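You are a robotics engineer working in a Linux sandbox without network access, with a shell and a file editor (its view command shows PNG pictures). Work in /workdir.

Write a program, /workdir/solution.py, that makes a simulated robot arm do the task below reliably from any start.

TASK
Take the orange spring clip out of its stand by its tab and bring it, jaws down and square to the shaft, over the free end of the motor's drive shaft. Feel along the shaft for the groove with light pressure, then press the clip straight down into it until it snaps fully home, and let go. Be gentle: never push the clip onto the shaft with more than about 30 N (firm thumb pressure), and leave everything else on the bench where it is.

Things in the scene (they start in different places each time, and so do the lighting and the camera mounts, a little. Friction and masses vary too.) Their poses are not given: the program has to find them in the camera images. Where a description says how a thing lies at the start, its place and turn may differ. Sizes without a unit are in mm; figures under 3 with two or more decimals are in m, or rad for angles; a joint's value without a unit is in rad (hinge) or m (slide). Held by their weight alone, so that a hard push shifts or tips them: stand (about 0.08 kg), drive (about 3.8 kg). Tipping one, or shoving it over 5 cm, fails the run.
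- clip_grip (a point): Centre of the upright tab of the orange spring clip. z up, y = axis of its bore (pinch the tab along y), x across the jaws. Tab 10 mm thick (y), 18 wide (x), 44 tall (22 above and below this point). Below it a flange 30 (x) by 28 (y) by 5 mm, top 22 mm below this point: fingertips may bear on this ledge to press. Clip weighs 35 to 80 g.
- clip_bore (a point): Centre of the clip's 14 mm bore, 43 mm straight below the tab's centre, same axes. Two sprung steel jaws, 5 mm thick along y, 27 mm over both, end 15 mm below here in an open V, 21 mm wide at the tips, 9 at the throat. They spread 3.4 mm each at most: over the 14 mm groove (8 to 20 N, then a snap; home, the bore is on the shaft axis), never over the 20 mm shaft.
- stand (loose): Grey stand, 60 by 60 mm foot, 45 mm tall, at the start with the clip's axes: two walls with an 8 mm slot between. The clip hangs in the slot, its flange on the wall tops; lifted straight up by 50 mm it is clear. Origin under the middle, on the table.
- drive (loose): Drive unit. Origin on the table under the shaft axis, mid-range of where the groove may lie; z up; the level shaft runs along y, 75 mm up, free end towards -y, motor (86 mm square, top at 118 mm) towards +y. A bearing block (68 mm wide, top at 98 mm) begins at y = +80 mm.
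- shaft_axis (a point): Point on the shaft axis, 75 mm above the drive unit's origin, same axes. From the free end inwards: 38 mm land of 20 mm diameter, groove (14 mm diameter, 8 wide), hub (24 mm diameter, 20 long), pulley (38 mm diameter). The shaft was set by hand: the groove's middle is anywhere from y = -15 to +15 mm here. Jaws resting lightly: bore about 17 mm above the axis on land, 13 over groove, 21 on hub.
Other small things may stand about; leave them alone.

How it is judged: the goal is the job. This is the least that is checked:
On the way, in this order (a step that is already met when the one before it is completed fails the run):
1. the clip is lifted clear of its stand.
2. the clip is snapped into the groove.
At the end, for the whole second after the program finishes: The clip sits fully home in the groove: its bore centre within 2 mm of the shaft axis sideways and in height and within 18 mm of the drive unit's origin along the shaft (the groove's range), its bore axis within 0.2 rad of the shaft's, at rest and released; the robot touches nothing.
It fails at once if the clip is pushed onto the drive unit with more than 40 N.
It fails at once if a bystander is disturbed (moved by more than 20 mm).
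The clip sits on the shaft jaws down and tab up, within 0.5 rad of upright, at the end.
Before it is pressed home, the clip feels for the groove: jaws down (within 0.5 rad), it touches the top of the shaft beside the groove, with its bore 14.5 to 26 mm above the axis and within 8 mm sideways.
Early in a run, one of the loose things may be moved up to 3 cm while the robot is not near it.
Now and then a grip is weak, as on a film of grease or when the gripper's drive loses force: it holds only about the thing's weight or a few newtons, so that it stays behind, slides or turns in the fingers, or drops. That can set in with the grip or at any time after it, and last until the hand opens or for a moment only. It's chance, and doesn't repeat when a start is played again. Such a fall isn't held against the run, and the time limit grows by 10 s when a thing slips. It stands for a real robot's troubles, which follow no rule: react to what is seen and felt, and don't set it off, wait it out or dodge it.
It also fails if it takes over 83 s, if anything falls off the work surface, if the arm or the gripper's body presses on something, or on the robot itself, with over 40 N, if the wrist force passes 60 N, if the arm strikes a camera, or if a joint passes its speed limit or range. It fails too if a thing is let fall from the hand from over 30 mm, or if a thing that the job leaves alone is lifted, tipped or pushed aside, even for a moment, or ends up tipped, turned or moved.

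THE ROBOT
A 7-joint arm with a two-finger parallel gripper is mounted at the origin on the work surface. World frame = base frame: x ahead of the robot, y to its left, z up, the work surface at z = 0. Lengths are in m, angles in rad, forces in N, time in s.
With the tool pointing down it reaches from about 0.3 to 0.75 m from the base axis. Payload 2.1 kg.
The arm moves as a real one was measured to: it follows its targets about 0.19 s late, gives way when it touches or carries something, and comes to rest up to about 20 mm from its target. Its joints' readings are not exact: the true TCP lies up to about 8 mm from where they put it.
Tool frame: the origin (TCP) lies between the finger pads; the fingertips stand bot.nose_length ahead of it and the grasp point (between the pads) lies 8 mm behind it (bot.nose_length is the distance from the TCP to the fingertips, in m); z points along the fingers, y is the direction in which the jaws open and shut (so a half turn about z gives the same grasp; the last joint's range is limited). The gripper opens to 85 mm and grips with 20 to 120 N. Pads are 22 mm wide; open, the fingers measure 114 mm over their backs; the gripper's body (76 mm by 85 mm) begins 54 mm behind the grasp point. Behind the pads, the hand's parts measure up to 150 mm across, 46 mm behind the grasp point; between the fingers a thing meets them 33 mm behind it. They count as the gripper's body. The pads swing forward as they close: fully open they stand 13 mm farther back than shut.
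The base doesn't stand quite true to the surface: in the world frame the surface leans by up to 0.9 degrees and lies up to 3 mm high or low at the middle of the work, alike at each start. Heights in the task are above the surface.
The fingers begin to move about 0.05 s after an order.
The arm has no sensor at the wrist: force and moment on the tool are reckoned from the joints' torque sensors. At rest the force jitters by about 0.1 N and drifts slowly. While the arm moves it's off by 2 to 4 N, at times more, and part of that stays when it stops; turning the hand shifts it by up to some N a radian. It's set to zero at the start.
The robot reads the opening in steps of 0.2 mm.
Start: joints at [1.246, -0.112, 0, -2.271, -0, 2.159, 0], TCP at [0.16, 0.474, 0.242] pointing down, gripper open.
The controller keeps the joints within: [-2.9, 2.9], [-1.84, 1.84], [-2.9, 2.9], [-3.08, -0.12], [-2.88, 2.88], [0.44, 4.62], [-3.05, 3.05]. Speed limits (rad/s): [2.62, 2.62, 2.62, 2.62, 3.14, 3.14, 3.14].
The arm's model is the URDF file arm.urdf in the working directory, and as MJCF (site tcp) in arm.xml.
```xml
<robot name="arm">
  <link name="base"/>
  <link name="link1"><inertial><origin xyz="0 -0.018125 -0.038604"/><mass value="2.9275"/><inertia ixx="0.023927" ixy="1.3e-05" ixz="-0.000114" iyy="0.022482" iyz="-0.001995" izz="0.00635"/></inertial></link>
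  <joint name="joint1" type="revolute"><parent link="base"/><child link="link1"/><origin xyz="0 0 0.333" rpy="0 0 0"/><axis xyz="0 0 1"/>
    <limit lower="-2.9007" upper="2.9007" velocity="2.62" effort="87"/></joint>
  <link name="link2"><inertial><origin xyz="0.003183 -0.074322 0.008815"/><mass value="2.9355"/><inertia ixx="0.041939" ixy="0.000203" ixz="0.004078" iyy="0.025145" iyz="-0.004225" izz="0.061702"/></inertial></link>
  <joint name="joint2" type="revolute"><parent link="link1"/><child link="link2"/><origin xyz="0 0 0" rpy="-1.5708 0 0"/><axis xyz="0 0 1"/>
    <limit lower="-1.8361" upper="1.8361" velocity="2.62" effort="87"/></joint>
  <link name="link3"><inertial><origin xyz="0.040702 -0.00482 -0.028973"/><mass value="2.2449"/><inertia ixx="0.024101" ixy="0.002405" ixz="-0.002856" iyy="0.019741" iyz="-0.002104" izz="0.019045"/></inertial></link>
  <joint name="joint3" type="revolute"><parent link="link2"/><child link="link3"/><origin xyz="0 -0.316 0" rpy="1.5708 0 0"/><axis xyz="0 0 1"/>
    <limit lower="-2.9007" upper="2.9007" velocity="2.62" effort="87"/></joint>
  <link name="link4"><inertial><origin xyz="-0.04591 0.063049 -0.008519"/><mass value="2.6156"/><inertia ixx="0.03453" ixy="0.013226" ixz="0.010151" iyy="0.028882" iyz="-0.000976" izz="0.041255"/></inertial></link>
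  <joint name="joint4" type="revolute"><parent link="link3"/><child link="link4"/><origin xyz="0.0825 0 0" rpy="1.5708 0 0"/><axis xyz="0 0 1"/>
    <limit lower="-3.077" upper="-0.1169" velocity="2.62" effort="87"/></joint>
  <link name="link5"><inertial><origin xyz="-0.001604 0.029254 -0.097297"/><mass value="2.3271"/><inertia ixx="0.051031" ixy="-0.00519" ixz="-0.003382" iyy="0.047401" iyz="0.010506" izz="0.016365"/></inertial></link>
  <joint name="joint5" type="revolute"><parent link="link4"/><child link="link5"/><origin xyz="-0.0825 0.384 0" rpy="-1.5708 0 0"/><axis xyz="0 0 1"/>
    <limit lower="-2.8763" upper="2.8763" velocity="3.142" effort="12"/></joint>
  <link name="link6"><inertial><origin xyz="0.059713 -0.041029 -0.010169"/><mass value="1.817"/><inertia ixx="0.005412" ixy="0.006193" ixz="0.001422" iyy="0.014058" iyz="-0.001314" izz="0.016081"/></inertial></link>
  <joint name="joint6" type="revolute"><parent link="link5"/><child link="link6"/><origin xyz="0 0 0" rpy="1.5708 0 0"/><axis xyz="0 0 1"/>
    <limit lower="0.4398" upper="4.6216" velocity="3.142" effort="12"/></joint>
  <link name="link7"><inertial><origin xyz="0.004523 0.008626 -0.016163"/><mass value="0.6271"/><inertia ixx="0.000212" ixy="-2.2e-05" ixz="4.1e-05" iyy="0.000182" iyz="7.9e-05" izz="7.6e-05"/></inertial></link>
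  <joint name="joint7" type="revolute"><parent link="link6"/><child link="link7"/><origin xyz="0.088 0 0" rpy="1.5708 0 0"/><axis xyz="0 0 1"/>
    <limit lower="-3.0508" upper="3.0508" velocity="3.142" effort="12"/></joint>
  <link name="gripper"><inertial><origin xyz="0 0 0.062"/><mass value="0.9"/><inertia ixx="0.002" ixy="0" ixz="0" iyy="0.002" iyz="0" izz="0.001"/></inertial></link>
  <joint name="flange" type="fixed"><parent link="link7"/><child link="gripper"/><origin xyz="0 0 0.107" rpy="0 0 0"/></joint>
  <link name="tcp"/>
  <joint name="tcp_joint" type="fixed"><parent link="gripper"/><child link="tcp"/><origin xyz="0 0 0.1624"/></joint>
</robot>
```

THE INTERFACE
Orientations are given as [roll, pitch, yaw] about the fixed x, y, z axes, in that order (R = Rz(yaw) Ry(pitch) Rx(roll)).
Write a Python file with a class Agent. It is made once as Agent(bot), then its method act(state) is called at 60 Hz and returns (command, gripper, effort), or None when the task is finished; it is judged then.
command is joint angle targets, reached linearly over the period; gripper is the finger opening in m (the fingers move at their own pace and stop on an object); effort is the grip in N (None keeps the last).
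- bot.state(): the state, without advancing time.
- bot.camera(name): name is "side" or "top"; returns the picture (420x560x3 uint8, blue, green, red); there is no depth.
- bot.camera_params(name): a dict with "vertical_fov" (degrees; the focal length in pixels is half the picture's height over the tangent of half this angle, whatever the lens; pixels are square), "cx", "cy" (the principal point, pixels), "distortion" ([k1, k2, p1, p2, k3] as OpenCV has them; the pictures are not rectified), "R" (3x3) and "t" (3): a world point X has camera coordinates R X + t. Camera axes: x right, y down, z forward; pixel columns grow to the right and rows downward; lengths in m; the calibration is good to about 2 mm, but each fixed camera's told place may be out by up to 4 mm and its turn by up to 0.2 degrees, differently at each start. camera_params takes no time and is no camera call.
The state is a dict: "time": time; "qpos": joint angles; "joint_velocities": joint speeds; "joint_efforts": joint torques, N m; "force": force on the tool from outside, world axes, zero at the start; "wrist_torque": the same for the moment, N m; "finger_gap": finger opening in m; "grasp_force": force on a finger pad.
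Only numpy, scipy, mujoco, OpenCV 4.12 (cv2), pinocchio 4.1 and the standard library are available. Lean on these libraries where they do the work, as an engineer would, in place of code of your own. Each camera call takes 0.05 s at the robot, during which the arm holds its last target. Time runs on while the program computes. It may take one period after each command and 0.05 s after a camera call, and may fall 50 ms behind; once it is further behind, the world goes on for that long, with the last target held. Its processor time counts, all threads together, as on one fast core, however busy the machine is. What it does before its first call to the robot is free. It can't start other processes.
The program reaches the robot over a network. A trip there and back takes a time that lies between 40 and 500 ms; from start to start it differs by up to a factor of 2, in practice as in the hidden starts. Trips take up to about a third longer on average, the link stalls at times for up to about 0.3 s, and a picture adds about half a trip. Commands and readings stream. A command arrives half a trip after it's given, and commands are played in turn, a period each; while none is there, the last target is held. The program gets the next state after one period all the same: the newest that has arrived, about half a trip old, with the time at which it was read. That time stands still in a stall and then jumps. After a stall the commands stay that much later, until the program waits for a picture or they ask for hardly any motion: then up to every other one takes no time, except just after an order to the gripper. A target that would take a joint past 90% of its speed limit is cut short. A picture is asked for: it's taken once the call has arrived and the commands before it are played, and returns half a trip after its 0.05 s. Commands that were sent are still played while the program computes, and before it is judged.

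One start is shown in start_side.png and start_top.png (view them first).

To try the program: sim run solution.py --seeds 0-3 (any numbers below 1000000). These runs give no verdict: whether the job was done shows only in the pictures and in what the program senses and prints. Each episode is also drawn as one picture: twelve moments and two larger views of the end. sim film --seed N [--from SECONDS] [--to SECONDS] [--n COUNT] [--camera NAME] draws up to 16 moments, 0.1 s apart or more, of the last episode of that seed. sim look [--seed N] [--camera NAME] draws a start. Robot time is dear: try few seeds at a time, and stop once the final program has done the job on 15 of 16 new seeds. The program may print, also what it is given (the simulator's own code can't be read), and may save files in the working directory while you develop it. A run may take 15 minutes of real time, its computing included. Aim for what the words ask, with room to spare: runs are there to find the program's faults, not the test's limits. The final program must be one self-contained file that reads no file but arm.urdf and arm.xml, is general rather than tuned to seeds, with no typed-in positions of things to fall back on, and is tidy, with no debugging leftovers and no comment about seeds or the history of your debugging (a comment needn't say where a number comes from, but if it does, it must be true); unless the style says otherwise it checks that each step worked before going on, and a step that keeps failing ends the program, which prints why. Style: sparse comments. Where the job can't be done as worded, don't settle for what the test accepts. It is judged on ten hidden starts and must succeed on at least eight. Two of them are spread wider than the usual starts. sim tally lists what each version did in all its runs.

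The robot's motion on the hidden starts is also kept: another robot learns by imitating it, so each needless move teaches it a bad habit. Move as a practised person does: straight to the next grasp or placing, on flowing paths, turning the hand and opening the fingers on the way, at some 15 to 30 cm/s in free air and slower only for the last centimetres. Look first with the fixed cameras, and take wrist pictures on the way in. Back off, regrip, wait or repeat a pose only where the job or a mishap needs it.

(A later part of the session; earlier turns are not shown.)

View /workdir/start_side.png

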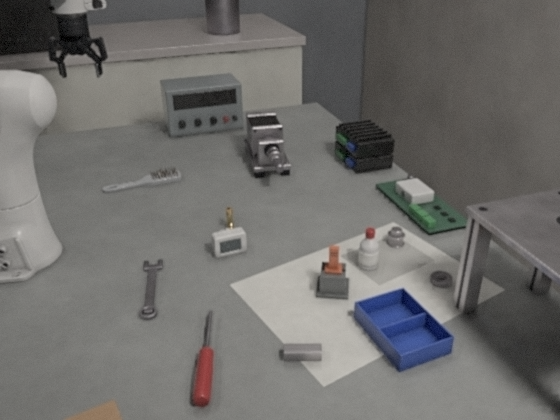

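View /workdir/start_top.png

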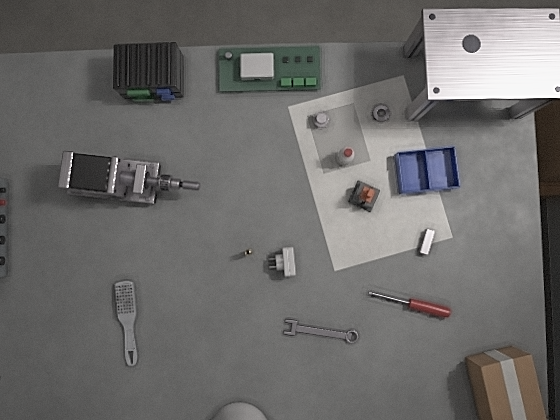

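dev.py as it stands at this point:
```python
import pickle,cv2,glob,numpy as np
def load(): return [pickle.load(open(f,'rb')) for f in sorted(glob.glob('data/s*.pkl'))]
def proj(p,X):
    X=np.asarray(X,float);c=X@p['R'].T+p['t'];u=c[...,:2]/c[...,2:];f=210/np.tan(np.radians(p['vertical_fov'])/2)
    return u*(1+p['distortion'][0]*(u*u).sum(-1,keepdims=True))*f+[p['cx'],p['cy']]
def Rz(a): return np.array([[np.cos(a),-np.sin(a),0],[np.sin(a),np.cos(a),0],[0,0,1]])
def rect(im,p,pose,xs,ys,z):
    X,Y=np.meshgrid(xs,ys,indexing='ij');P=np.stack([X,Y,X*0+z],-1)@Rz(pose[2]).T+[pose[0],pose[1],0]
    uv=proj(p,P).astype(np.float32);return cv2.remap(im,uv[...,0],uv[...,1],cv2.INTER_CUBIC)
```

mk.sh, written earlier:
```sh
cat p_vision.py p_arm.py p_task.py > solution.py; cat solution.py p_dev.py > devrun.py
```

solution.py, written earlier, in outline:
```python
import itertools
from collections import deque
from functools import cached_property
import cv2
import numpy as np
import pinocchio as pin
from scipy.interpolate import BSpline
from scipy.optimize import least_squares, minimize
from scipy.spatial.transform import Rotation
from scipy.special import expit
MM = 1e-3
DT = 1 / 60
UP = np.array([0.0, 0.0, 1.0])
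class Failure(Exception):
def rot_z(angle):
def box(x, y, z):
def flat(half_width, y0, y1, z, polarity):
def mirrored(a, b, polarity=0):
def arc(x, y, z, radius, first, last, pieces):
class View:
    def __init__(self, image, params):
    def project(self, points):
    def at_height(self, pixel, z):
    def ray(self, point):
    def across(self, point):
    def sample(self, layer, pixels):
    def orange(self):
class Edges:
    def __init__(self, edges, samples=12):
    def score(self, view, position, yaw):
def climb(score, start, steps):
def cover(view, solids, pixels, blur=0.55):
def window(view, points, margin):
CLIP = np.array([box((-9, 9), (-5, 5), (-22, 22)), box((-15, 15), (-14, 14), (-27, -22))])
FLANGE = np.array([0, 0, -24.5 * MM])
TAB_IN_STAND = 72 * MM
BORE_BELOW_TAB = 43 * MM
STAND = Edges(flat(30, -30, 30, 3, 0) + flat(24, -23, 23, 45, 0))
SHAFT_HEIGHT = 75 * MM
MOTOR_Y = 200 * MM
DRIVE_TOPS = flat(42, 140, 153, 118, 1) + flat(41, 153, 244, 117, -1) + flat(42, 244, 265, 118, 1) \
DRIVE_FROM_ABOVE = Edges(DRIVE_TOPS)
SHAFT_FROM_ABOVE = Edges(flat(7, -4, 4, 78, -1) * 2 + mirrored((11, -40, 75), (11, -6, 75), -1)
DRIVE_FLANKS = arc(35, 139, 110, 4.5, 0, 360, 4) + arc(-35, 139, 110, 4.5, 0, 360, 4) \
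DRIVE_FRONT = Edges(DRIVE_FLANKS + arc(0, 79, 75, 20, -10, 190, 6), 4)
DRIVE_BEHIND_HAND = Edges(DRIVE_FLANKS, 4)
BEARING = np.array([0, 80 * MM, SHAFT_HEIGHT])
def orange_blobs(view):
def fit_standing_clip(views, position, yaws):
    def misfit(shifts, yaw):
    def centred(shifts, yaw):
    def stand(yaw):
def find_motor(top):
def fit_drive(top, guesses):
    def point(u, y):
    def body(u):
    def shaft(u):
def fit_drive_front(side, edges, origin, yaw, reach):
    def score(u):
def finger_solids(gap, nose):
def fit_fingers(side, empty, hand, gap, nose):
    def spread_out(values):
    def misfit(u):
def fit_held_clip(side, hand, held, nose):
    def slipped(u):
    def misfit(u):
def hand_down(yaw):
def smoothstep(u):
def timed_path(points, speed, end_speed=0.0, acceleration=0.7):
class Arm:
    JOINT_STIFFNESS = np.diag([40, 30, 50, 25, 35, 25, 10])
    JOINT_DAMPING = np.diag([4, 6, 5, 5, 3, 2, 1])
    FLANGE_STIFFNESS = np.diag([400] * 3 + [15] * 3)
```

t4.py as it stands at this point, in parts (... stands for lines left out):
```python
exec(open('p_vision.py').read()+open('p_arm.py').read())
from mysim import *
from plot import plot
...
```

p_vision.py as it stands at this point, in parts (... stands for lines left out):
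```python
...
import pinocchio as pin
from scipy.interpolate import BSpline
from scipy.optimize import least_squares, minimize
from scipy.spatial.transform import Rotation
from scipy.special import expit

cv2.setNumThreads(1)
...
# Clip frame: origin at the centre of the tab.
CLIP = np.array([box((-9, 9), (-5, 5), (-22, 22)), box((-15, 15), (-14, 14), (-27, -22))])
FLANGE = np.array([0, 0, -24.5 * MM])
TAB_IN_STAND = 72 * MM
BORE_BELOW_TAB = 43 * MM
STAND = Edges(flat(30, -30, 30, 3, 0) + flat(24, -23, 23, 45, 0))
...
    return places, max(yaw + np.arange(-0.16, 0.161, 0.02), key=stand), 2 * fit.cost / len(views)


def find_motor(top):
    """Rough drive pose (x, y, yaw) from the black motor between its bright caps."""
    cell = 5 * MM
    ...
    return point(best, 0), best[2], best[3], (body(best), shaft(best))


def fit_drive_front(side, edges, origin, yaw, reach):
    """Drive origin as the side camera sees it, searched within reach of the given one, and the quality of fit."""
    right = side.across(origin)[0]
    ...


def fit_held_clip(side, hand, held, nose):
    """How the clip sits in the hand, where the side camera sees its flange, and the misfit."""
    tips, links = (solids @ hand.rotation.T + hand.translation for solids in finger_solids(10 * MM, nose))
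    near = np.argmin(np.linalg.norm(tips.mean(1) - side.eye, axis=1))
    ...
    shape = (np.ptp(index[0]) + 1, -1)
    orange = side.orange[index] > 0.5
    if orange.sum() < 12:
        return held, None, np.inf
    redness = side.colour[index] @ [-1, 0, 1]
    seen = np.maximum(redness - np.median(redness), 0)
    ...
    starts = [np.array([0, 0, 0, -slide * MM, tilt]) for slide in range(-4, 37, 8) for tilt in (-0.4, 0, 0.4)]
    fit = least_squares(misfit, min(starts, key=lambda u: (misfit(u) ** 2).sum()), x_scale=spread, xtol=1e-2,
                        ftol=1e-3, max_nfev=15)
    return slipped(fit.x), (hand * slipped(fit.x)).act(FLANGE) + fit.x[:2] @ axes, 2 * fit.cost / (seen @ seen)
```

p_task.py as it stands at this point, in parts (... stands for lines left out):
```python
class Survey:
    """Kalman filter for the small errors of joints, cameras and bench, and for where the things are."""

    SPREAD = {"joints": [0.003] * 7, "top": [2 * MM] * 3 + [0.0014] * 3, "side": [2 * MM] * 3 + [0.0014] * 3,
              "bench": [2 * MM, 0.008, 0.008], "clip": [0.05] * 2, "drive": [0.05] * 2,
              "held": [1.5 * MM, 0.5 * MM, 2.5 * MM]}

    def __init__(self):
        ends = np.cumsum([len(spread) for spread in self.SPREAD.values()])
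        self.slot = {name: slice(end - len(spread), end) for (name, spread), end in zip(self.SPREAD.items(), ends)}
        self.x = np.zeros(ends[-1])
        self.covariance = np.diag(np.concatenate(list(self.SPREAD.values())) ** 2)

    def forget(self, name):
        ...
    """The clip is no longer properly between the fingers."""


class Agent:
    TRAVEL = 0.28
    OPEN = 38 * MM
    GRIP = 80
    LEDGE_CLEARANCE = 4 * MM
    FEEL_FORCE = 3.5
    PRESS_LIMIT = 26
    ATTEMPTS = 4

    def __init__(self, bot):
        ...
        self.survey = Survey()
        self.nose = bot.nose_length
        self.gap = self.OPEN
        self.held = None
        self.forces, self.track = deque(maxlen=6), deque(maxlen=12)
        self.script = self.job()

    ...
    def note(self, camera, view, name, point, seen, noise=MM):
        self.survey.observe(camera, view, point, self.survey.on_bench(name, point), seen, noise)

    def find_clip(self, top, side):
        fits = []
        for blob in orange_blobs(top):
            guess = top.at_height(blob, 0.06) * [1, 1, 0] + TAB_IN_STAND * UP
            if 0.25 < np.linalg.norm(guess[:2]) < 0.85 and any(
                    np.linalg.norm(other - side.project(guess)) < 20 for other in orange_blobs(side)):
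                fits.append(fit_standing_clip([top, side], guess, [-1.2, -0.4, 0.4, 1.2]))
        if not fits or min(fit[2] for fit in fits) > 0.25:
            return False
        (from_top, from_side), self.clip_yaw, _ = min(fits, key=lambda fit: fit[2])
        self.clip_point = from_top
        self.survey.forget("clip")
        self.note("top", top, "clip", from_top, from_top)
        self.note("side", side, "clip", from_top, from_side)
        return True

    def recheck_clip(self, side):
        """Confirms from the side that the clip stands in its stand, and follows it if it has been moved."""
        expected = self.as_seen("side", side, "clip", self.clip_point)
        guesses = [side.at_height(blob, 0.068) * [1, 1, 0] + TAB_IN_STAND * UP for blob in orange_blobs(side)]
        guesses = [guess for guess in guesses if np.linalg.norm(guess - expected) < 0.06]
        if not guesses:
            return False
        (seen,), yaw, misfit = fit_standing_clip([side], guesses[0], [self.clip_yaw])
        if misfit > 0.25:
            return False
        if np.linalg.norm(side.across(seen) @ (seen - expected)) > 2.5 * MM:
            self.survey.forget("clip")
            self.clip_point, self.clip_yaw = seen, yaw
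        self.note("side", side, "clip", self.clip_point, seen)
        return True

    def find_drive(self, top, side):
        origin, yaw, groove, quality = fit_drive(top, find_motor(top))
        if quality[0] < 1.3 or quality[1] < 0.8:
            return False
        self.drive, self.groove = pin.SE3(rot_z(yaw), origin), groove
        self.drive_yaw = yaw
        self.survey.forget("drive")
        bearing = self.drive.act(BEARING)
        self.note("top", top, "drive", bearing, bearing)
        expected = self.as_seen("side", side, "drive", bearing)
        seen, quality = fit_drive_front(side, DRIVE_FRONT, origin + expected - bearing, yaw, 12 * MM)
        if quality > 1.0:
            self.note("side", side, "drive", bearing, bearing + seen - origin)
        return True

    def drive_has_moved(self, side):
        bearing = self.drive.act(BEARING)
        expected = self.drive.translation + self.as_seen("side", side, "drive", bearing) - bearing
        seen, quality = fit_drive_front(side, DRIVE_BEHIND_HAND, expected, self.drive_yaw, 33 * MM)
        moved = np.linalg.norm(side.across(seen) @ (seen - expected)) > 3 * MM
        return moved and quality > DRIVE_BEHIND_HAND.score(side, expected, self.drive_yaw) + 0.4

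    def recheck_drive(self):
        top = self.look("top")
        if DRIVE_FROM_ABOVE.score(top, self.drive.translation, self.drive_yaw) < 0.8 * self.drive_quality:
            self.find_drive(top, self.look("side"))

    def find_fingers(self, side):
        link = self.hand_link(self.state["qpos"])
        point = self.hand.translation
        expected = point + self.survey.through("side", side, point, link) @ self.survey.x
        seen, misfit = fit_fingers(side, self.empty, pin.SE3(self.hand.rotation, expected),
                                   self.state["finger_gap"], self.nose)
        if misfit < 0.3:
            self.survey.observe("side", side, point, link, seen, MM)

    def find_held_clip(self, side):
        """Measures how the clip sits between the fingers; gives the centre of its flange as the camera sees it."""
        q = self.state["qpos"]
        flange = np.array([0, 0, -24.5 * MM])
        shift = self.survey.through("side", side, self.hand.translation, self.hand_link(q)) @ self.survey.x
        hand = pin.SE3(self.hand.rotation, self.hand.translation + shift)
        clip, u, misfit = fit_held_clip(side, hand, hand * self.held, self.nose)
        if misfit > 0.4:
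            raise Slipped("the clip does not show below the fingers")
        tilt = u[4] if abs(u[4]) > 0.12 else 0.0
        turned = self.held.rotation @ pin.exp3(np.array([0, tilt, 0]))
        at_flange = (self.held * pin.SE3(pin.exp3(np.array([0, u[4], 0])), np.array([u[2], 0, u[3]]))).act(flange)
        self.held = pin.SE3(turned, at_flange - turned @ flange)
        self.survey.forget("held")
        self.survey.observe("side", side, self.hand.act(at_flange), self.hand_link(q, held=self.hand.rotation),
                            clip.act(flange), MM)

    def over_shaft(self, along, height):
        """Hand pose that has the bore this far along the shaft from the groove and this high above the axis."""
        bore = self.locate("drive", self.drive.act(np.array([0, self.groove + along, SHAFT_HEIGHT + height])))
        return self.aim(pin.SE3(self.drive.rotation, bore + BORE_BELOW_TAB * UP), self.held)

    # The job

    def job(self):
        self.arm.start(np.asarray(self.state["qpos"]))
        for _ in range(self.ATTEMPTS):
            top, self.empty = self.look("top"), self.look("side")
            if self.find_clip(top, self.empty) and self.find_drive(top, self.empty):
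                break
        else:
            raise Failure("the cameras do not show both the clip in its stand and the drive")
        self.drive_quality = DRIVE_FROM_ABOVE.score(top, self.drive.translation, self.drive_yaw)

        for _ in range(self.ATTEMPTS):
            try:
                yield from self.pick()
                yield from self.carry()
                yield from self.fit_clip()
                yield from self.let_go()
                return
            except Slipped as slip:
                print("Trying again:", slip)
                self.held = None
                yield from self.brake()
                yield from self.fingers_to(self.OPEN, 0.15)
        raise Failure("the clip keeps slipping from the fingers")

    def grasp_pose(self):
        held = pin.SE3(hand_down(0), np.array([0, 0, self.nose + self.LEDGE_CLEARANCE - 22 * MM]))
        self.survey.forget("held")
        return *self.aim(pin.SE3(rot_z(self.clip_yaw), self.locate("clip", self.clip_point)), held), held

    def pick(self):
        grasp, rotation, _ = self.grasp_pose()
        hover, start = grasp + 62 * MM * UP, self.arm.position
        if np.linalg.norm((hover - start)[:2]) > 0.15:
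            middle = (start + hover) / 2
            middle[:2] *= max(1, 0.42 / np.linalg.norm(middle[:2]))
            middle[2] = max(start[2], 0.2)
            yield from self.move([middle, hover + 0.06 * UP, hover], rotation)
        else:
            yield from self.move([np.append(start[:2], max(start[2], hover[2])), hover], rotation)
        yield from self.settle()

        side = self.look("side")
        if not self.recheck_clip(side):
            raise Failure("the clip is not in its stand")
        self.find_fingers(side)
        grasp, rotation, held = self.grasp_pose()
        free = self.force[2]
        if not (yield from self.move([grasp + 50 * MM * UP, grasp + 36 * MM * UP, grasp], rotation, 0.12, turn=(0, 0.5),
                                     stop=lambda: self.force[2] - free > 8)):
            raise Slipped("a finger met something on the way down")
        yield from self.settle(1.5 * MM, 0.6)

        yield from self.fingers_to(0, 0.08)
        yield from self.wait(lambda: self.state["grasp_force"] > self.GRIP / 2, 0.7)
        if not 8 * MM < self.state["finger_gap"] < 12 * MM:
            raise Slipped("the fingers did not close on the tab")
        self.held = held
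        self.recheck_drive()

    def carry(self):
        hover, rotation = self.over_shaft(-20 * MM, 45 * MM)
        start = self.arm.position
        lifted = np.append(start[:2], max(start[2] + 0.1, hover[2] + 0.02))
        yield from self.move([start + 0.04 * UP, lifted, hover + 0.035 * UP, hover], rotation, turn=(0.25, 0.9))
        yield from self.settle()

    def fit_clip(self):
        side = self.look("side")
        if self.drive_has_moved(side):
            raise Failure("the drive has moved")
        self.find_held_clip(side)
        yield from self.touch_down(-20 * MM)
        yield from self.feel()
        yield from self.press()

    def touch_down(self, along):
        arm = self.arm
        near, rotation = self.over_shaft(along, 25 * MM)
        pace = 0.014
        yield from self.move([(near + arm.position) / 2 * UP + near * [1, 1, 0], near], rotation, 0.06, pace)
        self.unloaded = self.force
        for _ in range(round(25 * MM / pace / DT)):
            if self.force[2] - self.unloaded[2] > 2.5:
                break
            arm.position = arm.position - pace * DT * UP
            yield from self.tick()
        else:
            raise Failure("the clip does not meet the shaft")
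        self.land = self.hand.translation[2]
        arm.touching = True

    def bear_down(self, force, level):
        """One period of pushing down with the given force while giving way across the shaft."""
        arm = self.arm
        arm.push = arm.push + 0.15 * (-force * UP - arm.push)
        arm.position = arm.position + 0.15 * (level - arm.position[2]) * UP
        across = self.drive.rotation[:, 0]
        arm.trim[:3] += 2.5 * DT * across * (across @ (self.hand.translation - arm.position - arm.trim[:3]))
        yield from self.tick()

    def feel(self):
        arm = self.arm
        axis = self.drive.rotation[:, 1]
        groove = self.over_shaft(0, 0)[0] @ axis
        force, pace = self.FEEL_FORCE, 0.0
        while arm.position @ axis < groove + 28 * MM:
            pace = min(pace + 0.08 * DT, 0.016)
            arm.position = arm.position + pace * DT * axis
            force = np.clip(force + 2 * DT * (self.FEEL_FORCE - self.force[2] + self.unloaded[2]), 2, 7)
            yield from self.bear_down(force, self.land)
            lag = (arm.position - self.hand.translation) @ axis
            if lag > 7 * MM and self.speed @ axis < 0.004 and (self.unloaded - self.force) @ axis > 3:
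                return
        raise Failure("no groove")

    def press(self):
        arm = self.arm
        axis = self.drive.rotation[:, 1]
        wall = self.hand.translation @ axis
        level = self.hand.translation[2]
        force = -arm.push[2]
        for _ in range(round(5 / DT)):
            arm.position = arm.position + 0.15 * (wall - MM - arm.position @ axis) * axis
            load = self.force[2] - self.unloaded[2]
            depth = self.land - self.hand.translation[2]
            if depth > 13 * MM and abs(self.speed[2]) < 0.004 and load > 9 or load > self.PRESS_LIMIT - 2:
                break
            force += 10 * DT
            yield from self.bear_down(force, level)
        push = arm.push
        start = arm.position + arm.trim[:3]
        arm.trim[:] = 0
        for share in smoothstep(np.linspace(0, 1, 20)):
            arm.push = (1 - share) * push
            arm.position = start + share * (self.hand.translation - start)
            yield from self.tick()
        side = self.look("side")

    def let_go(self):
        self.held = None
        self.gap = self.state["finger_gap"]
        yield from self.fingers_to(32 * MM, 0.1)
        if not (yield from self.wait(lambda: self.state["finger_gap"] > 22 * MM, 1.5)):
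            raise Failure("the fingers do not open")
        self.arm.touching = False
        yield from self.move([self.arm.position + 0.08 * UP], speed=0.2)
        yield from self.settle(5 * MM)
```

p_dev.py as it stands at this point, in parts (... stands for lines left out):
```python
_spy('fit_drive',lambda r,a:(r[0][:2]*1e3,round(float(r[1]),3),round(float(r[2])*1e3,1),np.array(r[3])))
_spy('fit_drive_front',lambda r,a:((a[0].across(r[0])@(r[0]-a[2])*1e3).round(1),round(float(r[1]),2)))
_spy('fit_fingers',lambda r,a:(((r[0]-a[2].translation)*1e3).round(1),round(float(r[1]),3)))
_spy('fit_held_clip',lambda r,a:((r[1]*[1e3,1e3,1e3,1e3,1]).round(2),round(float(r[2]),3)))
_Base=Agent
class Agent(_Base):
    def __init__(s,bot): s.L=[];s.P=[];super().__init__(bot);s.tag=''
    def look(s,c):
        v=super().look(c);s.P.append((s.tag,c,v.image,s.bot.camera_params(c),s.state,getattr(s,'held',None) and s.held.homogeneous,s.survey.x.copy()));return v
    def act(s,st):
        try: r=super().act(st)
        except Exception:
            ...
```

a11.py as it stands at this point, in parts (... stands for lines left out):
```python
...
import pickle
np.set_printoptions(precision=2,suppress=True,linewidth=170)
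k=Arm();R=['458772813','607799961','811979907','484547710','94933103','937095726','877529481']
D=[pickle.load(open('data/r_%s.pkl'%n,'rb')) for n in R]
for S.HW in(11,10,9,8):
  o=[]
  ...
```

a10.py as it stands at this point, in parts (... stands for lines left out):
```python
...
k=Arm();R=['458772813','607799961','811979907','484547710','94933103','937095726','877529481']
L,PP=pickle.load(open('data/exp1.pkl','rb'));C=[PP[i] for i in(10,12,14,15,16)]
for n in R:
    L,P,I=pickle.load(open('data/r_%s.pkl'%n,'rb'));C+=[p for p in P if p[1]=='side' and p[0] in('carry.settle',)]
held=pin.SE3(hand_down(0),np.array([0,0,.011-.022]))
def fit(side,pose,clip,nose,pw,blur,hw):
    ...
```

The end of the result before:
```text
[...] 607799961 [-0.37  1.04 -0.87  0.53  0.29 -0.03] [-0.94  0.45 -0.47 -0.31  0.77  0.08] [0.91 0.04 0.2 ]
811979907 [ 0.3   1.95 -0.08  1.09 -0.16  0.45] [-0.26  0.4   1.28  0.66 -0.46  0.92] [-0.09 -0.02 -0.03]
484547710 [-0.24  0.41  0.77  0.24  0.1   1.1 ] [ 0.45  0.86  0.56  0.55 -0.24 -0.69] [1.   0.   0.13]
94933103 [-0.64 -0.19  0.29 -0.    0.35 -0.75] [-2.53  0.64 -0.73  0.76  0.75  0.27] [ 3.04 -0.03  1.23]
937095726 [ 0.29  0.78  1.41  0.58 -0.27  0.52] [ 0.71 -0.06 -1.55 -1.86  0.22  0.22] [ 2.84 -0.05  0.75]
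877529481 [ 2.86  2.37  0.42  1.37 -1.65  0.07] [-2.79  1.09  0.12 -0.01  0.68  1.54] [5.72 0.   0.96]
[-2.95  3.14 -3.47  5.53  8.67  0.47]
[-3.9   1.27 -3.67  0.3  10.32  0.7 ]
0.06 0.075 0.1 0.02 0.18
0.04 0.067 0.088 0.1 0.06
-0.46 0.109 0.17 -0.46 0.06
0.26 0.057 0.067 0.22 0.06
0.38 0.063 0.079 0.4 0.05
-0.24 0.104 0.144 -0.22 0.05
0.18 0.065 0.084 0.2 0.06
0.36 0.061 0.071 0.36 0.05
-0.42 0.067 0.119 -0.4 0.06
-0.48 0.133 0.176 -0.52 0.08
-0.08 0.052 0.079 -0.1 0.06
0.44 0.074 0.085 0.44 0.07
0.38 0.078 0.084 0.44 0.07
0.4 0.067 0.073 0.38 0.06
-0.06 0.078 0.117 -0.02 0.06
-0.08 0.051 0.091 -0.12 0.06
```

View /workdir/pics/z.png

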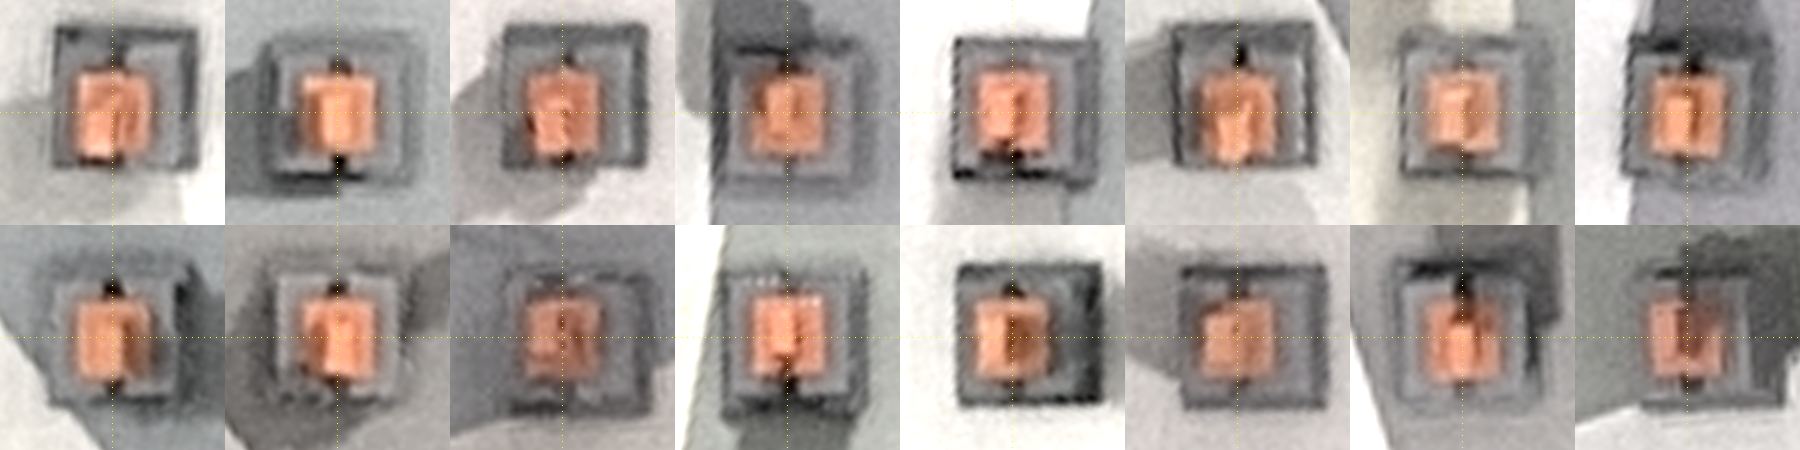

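```bash
cd /workdir; python - <<'E'
s=open('p_vision.py').read()
s=s.replace('''def find_motor''','''def slot_contrast(top, place, yaw):
    """How much darker the stand is beside the flange along the clip's x than along its y."""
    ring = np.array([[[side * r, 0, -30] for side in (-1, 1) for r in (18, 20, 22)]]) * MM
    along_x, along_y = (top.sample(top.grey, top.project(ring @ rot_z(turn).T + place)).mean()
                        for turn in (yaw, yaw + np.pi / 2))
    return along_y - along_x


def find_motor''')
s=s.replace("from scipy.spatial.transform import Rotation\n","")
s=s.replace('''    return slipped(fit.x), (hand * slipped(fit.x)).act(FLANGE) + fit.x[:2] @ axes, 2 * fit.cost / (seen @ seen)''',
'''    flange = (hand * slipped(fit.x)).act(FLANGE) + (fit.x[:2] + [0, FLANGE_SHOWS_LOW]) @ axes
    return fit.x[4], flange, 2 * fit.cost / (seen @ seen)''').replace("return held, None, np.inf","return 0, None, np.inf")
s=s.replace('"""How the clip sits in the hand, where','"""How far the clip has turned between the pads, where')
s=s.replace("TAB_IN_STAND =","FLANGE_SHOWS_LOW = 3.3 * MM\nTAB_IN_STAND =")
s=s.replace("def fit_drive_front",'''def track_drive(top, origin, yaw):
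    """Origin and quality of fit of a drive that may have been shifted; the shaft may be hidden."""
    def score(shift):
        return DRIVE_FROM_ABOVE.score(top, origin + np.append(shift, 0), yaw)

    steps = np.arange(-36, 37, 4) * MM
    shift, quality = climb(score, np.array(max(itertools.product(steps, steps), key=score)), np.array([MM, MM]))
    return origin + np.append(shift, 0), quality


def fit_drive_front''')
open('p_vision.py','w').write(s)

s=open('p_task.py').read()
s=s.replace('''    SPREAD = {"joints": [0.003] * 7,''','''    # Calibrated: the joints' reading errors, and the bench's height at x = 0.5, y = 0 with its two slopes.
    MEAN = {"joints": [0.0015, 0.0031, 0.0014, -0.0043, 0.0028, -0.0027, 0], "bench": [-1.5 * MM, 0.0098, -0.0049]}
    SPREAD = {"joints": [0.0015] * 7,''').replace('"bench": [2 * MM, 0.008, 0.008]','"bench": [MM, 0.003, 0.003]').replace("[1.5 * MM, 0.5 * MM, 2.5 * MM]","[2.5 * MM, 0.3 * MM, 12 * MM]")
s=s.replace("        self.covariance = np.diag(np.conc","        for name, mean in self.MEAN.items():\n            self.x[self.slot[name]] = mean\n        self.covariance = np.diag(np.conc")
s=s.replace('''class Agent:''','''class Missed(Exception):
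    """The clip is still held, but has not gone home."""


class Agent:''')
s=s.replace("self.held = None\n        self.forces","self.held = self.grasped = None\n        self.forces")
a=s.index("    def find_clip(")
s=s[:a]+'''    def find_clip(self, top, side):
        fits = []
        for blob in orange_blobs(top):
            guess = top.at_height(blob, 0.06) * [1, 1, 0] + TAB_IN_STAND * UP
            if 0.25 < np.linalg.norm(guess[:2]) < 0.85 and any(
                    np.linalg.norm(other - side.project(guess)) < 20 for other in orange_blobs(side)):
                fits.append(fit_standing_clip([top, side], guess, np.arange(-1.5, 1.6, 0.1)))
        if not fits or min(fit[2] for fit in fits) > 0.3:
            return False
        (from_top, from_side), yaw, _ = min(fits, key=lambda fit: fit[2])
        if slot_contrast(top, from_top, yaw) < -0.05:
            yaw -= np.copysign(np.pi / 2, yaw)
        self.clip_point, self.clip_yaw = from_top, yaw
        self.survey.forget("clip")
        self.note("top", top, "clip", from_top, from_top)
        self.note("side", side, "clip", from_top, from_side)
        return True

    def upright_clip_near(self, side, expected, yaw):
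        """Place and yaw of the upright clip as the side camera sees it near the expected place, or None."""
        for blob in orange_blobs(side):
            guess = side.at_height(blob, expected[2] - 4 * MM) + 4 * MM * UP
            if np.linalg.norm(guess - expected) < 0.05:
                (seen,), yaw, misfit = fit_standing_clip([side], guess, yaw + np.arange(-0.2, 0.21, 0.1))
                if misfit < 0.25:
                    return seen, yaw
        return None

    def recheck_clip(self, side):
        """Confirms that the clip stands in its stand, and follows it if it has been moved."""
        expected = self.as_seen("side", side, "clip", self.clip_point)
        expected = side.at_height(side.project(expected), TAB_IN_STAND)
        found = self.upright_clip_near(side, expected, self.clip_yaw)
        if found is None:
            return False
        if np.linalg.norm(side.across(expected) @ (found[0] - expected)) > 2 * MM:
            self.survey.forget("clip")
            self.clip_point, self.clip_yaw = found
        self.note("side", side, "clip", self.clip_point, found[0])
        return True

    def place_drive(self, top, origin, yaw):
        self.drive, self.drive_yaw = pin.SE3(rot_z(yaw), origin), yaw
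        self.survey.forget("drive")
        self.note("top", top, "drive", self.drive.act(BEARING), self.drive.act(BEARING))

    def find_drive(self, top, side):
        origin, yaw, groove, (body, shaft) = fit_drive(top, find_motor(top))
        if body < 1.3 or shaft < 0.7:
            return False
        self.groove = groove
        self.place_drive(top, origin, yaw)
        self.body_offset = origin - track_drive(top, origin, yaw, 0)[0]
        self.confirm_drive(side, DRIVE_FRONT, 12 * MM, 12 * MM)
        return True

    def recheck_drive(self, top):
        """Follows the drive if it has been moved; its turn is measured anew only if the shaft is in plain view."""
        origin, quality = track_drive(top, self.drive.translation, self.drive_yaw, 36 * MM)
        origin, yaw = origin + self.body_offset, self.drive_yaw
        refit, turned, groove, (body, shaft) = fit_drive(top, [np.append(origin[:2], yaw)])
        if body > quality - 0.15 and shaft > 1.2 and abs(groove - self.groove) < 1.5 * MM:
            origin, yaw, quality = refit, turned, body
        if quality > 1.3 and np.linalg.norm(origin - self.drive.translation) > 1.5 * MM:
            self.place_drive(top, origin, yaw)

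    def confirm_drive(self, side, edges, reach, tolerance):
        """False if the side camera shows the drive somewhere else than it is thought to be."""
        bearing = self.drive.act(BEARING)
        expected = self.drive.translation + self.as_seen("side", side, "drive", bearing) - bearing
        seen, quality = fit_drive_front(side, edges, expected, self.drive_yaw, reach)
        if np.linalg.norm(side.across(seen) @ (seen - expected)) > tolerance:
            return quality < max(1.0, edges.score(side, expected, self.drive_yaw) + 0.4)
        if quality > 1.0:
            self.note("side", side, "drive", bearing, bearing + seen - self.drive.translation)
        return True

    def hand_as_seen(self, side):
        link = self.survey.through("side", side, self.hand.translation, self.hand_link(self.state["qpos"]))
        return pin.SE3(self.hand.rotation, self.hand.translation + link @ self.survey.x)

    def find_fingers(self, side):
        seen, misfit = fit_fingers(side, self.empty, self.hand_as_seen(side), self.state["finger_gap"], self.nose)
        if misfit < 0.25:
            self.survey.observe("side", side, self.hand.translation, self.hand_link(self.state["qpos"]), seen, MM)

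    def find_held_clip(self, side):
        """Measures how the clip has slid or turned between the fingers."""
        tilt, seen, misfit = fit_held_clip(side, self.hand_as_seen(side), self.grasped, self.nose)
        if misfit > 0.4:
            return
        flange = self.grasped.act(FLANGE)
        turned = self.grasped.rotation @ pin.exp3(np.array([0, tilt * (abs(tilt) > 0.17), 0]))
        self.held = pin.SE3(turned, flange - turned @ FLANGE)
        self.survey.forget("held")
        link = self.hand_link(self.state["qpos"], held=self.hand.rotation)
        self.survey.observe("side", side, self.hand.act(flange), link, seen, 1.3 * MM)

    def on_shaft(self, along, height):
        """The point this far along the shaft from the groove and this high above its axis."""
        return self.drive.act(np.array([0, self.groove + along, SHAFT_HEIGHT + height]))

    def over_shaft(self, along, height):
        """Hand pose that has the clip square to the shaft with its bore at that point."""
        bore = self.locate("drive", self.on_shaft(along, height))
        return self.aim(pin.SE3(self.drive.rotation, bore + BORE_BELOW_TAB * UP), self.held)

    def looks_home(self, side):
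        _, seen, misfit = fit_held_clip(side, self.hand_as_seen(side), self.grasped, self.nose)
        if misfit > 0.4:
            return None
        home = self.as_seen("side", side, "drive", self.on_shaft(0, BORE_BELOW_TAB + FLANGE[2]))
        right, up = side.across(home) @ (seen - home)
        return abs(right) < 9 * MM and -8 * MM < up < 4 * MM

    # The job

    def job(self):
        self.arm.start(np.asarray(self.state["qpos"]))
        for _ in range(self.ATTEMPTS):
            top, self.empty = self.look("top"), self.look("side")
            if self.find_clip(top, self.empty) and self.find_drive(top, self.empty):
                break
        else:
            raise Failure("the cameras do not show both the clip in its stand and the drive")

        fetch = self.pick
        for _ in range(self.ATTEMPTS + 2):
            try:
                yield from fetch()
                yield from self.fit_clip()
                yield from self.let_go()
                return
            except Slipped as slip:
                print("Trying again:", slip)
                self.held = None
                yield from self.brake()
                yield from self.fingers_to(self.OPEN, 0.15)
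                if self.arm.position[2] < 0.125:
                    yield from self.move([self.arm.position + 0.065 * UP])
                fetch = self.pick if self.recheck_clip(self.look("side")) else self.pick_from_bench
        raise Failure("the clip keeps slipping from the fingers")

    def stand_back(self):
        """Draws the hand up and in, so that both cameras see the work."""
        start = self.arm.position
        back = np.append(start[:2] * 0.32 / np.linalg.norm(start[:2]), 0.25)
        yield from self.move([np.append(start[:2], 0.25), back])
        yield from self.settle(0.01)
        return self.look("top"), self.look("side")

    def grasp_pose(self):
        self.grasped = pin.SE3(hand_down(0), np.array([0, 0, self.nose + self.LEDGE_CLEARANCE - 22 * MM]))
        self.survey.forget("held")
        return self.aim(pin.SE3(rot_z(self.clip_yaw), self.locate("clip", self.clip_point)), self.grasped)

    def pick(self):
        grasp, rotation = self.grasp_pose()
        hover, start = grasp + 62 * MM * UP, self.arm.position
        if np.linalg.norm((hover - start)[:2]) > 0.15:
            middle = (start + hover) / 2
            middle[:2] *= max(1, 0.42 / np.linalg.norm(middle[:2]))
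            middle[2] = max(start[2], 0.2)
            yield from self.move([middle, hover + 0.06 * UP, hover], rotation)
        else:
            yield from self.move([np.append(hover[:2], max(start[2], hover[2] + 5 * MM)), hover], rotation)
        yield from self.settle()

        side = self.look("side")
        if not self.recheck_clip(side):
            raise Slipped("the clip is not in its stand")
        self.find_fingers(side)
        grasp, rotation = self.grasp_pose()
        free = self.force[2]
        if not (yield from self.move([grasp + 52 * MM * UP, grasp + 38 * MM * UP, grasp], rotation, 0.11, turn=(0, 0.5),
                                     stop=lambda: self.force[2] - free > 8)):
            raise Slipped("a finger met something on the way down")
        yield from self.settle(1.5 * MM, 0.6)

        yield from self.close()
        if 16 * MM < self.state["finger_gap"] < 20 * MM:
            self.clip_yaw -= np.copysign(np.pi / 2, self.clip_yaw)
        self.recheck_drive(self.look("top"))
        yield from self.secure(10 * MM)

        hover, rotation = self.over_shaft(self.LANDINGS[0], self.HOVER)
        start = self.arm.position
        lifted = np.append(start[:2], max(start[2] + 0.11, hover[2] + 0.025))
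        yield from self.move([start + 0.04 * UP, lifted, hover + 0.035 * UP, hover], rotation, turn=(0.3, 0.92))

    def close(self):
        yield from self.fingers_to(0, 0.08)
        gaps = deque([np.inf], maxlen=3)

        def stopped():
            gaps.append(self.state["finger_gap"])
            return gaps[-1] < 3 * MM or (np.ptp(gaps) < 0.5 * MM and self.state["grasp_force"] > 1.5)

        yield from self.wait(stopped, 0.8)

    def secure(self, width):
        """Checks the grip on the tab, and takes it anew while it feels weak."""
        for _ in range(self.ATTEMPTS - 1):
            if abs(self.state["finger_gap"] - width) > 2.5 * MM or self.state["grasp_force"] > self.GRIP / 3:
                break
            print("Gripping again: the grip is weak")
            self.gap = self.state["finger_gap"]
            yield from self.fingers_to(width + 16 * MM, 0.15)
            yield from self.wait(lambda: self.state["finger_gap"] > width + 12 * MM, 0.8)
            yield from self.close()
        if abs(self.state["finger_gap"] - width) > 2.5 * MM:
            raise Slipped("the fingers did not close on the tab")
        self.held = self.grasped

    def pick_from_bench(self):
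        raise Failure("the clip has fallen")
        yield

    def fit_clip(self):
        for attempt, along in enumerate(self.LANDINGS):
            try:
                if attempt:
                    hover, rotation = self.over_shaft(along, self.HOVER)
                    yield from self.move([np.append(self.arm.position[:2], hover[2] + 5 * MM), hover], rotation, 0.1)
                yield from self.line_up(along)
                yield from self.touch_down(along)
                yield from self.feel()
                yield from self.seat()
                return
            except Missed as miss:
                print("Trying again:", miss)
                yield from self.ease_off()
                self.arm.touching = False
        raise Failure("the clip does not go into the groove")

    def line_up(self, along):
        yield from self.settle()
        side = self.look("side")
        if not self.confirm_drive(side, DRIVE_BEHIND_HAND, 33 * MM, 3.5 * MM):
            if not self.find_drive(*(yield from self.stand_back())):
                raise Failure("the drive has moved and cannot be found again")
            hover, rotation = self.over_shaft(along, self.HOVER)
            yield from self.move([np.append(hover[:2], 0.22), hover], rotation)
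            yield from self.settle()
            side = self.look("side")
        self.find_held_clip(side)

    def load(self):
        return self.force - self.unloaded

    def touch_down(self, along):
        arm = self.arm
        near, rotation = self.over_shaft(along, self.ON_LAND + 7 * MM)
        pace = 0.014
        yield from self.move([np.append(near[:2], (near[2] + arm.position[2]) / 2), near], rotation, 0.07, pace)
        self.unloaded = self.force
        # A clip that hangs low in a weak grip slides back up before the hand feels anything.
        slid = max(0, self.survey.x[self.survey.slot["held"]][2])
        while not (self.load()[2] > 4 or self.load()[2] > 2 and self.speed[2] > -pace / 2):
            if self.hand.translation[2] < near[2] - 17 * MM - slid:
                raise Missed("the clip does not meet the shaft")
            arm.position = arm.position - pace * DT * UP
            yield from self.tick()
        arm.touching = True

    def bear_down(self, force, level):
        """One period of pushing down with the given force while giving way across the shaft."""
        arm = self.arm
        arm.push = arm.push + 0.15 * (-force * UP - arm.push)
        arm.position = arm.position + 0.15 * (level - arm.position[2]) * UP
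        across = self.drive.rotation[:, 0]
        arm.trim[:3] += 2.5 * DT * across * (across @ (self.hand.translation - arm.position - arm.trim[:3]))
        yield from self.tick()
        off = self.hand.translation - self.in_groove
        if abs(off @ across) > 12 * MM or off[2] < -22 * MM:
            raise Missed("the clip has run off the shaft")

    def feel(self):
        """Slides the jaws along the land until they drop into the groove and meet the hub."""
        arm = self.arm
        axis = self.drive.rotation[:, 1]
        level = self.land = self.hand.translation[2]
        self.in_groove = np.append(self.over_shaft(0, 0)[0][:2], level - 4 * MM)
        force, pace = self.FEEL_FORCE, 0.0
        while True:
            pace = min(pace + 0.1 * DT, 0.018)
            arm.position = arm.position + pace * DT * axis
            force = np.clip(force + 2 * DT * (self.FEEL_FORCE - self.load()[2]), 2, 7)
            yield from self.bear_down(force, level)
            here = (self.hand.translation - self.in_groove) @ axis
            lag = (arm.position - self.hand.translation) @ axis
            stopped = self.speed @ axis < 0.004 and -self.load() @ axis > 2
            if here < -10 * MM:
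                self.land = self.hand.translation[2]
            elif stopped and lag > (6 * MM if self.land - self.hand.translation[2] > 2.5 * MM else 11 * MM):
                return
            if here > 14 * MM or lag > 22 * MM:
                raise Missed("no groove was felt")

    def press(self, firmly):
        """Presses with rising force; True if the clip has sunk as far as its home and stopped there."""
        arm = self.arm
        axis = self.drive.rotation[:, 1]
        middle = self.hand.translation @ axis - MM
        level, force = self.hand.translation[2], -arm.push[2]
        while True:
            arm.position = arm.position + 0.15 * (middle - arm.position @ axis) * axis
            force += 9 * DT
            yield from self.bear_down(force, level)
            sunk = self.land - self.hand.translation[2] > 13 * MM
            if sunk and not firmly and self.speed[2] > -0.006 and self.load()[2] > 3:
                return True
            if self.load()[2] > self.PRESS_LIMIT or force > self.PRESS_LIMIT + 10:
                return sunk

    def ease_off(self):
        arm = self.arm
        push, start = arm.push, arm.position + arm.trim[:3]
        arm.position, arm.touching = start, True
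        arm.q = arm.solve(arm.q, start, arm.rotation)
        arm.trim[:] = 0
        for share in np.linspace(0, 1, 16):
            arm.push = (1 - share) ** 3 * push
            arm.position = start + smoothstep(share) * (self.hand.translation - start)
            yield from self.tick()
        yield from self.tick()

    def seat(self):
        for firmly in (False, True):
            sunk = yield from self.press(firmly)
            yield from self.ease_off()
            seen_home = self.looks_home(self.look("side"))
            if sunk if seen_home is None else seen_home:
                return
            if not sunk:
                break
        raise Missed("the clip did not snap home")

    def let_go(self):
        self.held = None
        width = self.gap = self.state["finger_gap"]
        yield from self.fingers_to(width + 22 * MM, 0.12)
        if not (yield from self.wait(lambda: self.state["finger_gap"] > width + 8 * MM, 1.5)):
            raise Failure("the fingers do not open")
        self.arm.touching = False
        yield from self.move([self.arm.position - 0.08 * self.arm.rotation[:, 2]], speed=0.2)
        yield from self.settle(5 * MM)
        side = self.look("side")
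        home = self.as_seen("side", side, "drive", self.on_shaft(0, BORE_BELOW_TAB))
        found = self.upright_clip_near(side, home, self.drive_yaw)
        if found is None or abs(side.across(home)[1] @ (found[0] - home)) > 5 * MM:
            raise Failure("the clip does not look home after letting go")
        print("The clip is home.")
'''
s=s.replace("    PRESS_LIMIT = 26\n","    PRESS_LIMIT = 24\n    ON_LAND = 17 * MM\n    HOVER = 45 * MM\n    LANDINGS = (-20 * MM, -27 * MM, -16 * MM)\n").replace("LEDGE_CLEARANCE = 4","LEDGE_CLEARANCE = 3")
open('p_task.py','w').write(s)
s=open('p_vision.py').read()
s=s.replace("def track_drive(top, origin, yaw):","def track_drive(top, origin, yaw, reach):").replace("steps = np.arange(-36, 37, 4) * MM","steps = np.arange(-reach, reach + MM, 4 * MM)")
open('p_vision.py','w').write(s)
s=open('p_dev.py').read()
s=s.replace("((r[1]*[1e3,1e3,1e3,1e3,1]).round(2),round(float(r[2]),3))","(round(float(r[0]),2),None if r[1] is None else (a[0].across(r[1])@(r[1]-(a[1]*a[2]).act(FLANGE))*1e3).round(1),round(float(r[2]),3))")
s=s.replace("_Base=Agent","_spy('track_drive',lambda r,a:((r[0]*1e3)[:2].round(1),round(float(r[1]),2)))\n_spy('slot_contrast',lambda r,a:round(float(r),2))\n_Base=Agent")
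s=s.replace("    def act(s,st):","""    def looks_home(s,side):
        r=super().looks_home(side);_,seen,m=fit_held_clip(side,s.hand_as_seen(side),s.grasped,s.nose);_OUT.pop();home=s.as_seen("side", side, "drive", s.on_shaft(0, BORE_BELOW_TAB + FLANGE[2]))
        _OUT.append('home %s %s depth %.1f off %s'%(r,seen is not None and (side.across(home)@(seen-home)*1e3).round(1),(s.land-s.hand.translation[2])*1e3,((s.hand.translation-s.over_shaft(0,0)[0])@s.drive.rotation*1e3).round(1)));return r
    def act(s,st):""")
open('p_dev.py','w').write(s)
E
sh mk.sh; cat > t6.py <<'E'
from solution import *
from dev import load
import pickle
np.set_printoptions(precision=1,suppress=True,linewidth=170)
class B: nose_length=.011
for d in load():
    a=Agent(B());top=View(d['top'],d['top_p']);side=View(d['side'],d['side_p'])
    print(a.find_clip(top,side),a.find_drive(top,side),round(a.clip_yaw,2),round(slot_contrast(top,a.clip_point,a.clip_yaw),2),a.body_offset*1e3,a.recheck_clip(side),round(a.clip_yaw,2))
for n in ['458772813','607799961','811979907','484547710','94933103','937095726','877529481']:
    L,P,I=pickle.load(open('data/r_%s.pkl'%n,'rb'));a=Agent(B());top,side=View(*P[0][2:4]),View(*P[1][2:4]);a.find_clip(top,side);a.find_drive(top,side);y=a.drive_yaw
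    a.recheck_drive(View(*[p for p in P if p[1]=='top'][1][2:4]));v=View(*[p for p in P if p[0]=='carry.settle'][-1][2:4])
    print((a.drive.translation-I['drive'][:3,3])*1e3,round(a.drive_yaw-y,3),a.confirm_drive(v,DRIVE_BEHIND_HAND,.033,.0035))
E
python t6.py
```

```text
True True 0.06 0.39 [0. 0. 0.] True 0.06
True True 0.04 0.81 [0.4 0.  0. ] True 0.04
True True -0.46 0.4 [0.2 0.1 0. ] True -0.46
True True 0.26 0.51 [0.1 0.1 0. ] True 0.26
True True 0.38 0.62 [0. 0. 0.] True 0.38
True True -0.24 0.25 [0. 0. 0.] True -0.24
True True 0.18 0.37 [ 0.1 -0.1  0. ] True 0.18
True True 0.36 0.48 [-0.1 -0.1  0. ] True 0.36
True True -0.42 0.73 [0. 0. 0.] True -0.42
True True -0.48 0.66 [0. 0. 0.] True -0.48
True True -0.08 0.2 [-0.1 -0.   0. ] True -0.08
True True 0.44 0.73 [-0.1  0.1  0. ] True 0.44
True True 0.38 0.4 [ 0.1 -0.1  0. ] True 0.38
True True 0.4 0.27 [-0.1  0.   0. ] True 0.4
True True -0.06 0.69 [0.2 0.  0. ] True -0.06
True True -0.08 0.43 [ 0.4 -0.1  0. ] True -0.08
[0. 0. 0.] -0.002 True
[-0.1 -0.   0. ] -0.005 True
[-0.1  0.   0. ] -0.001 True
[-0.  0.  0.] -0.002 True
[-0.1 -0.   0. ] -0.001 True
[0. 0. 0.] 0.003 True
[-13.1  -2.9   0. ] 0.0 True
```

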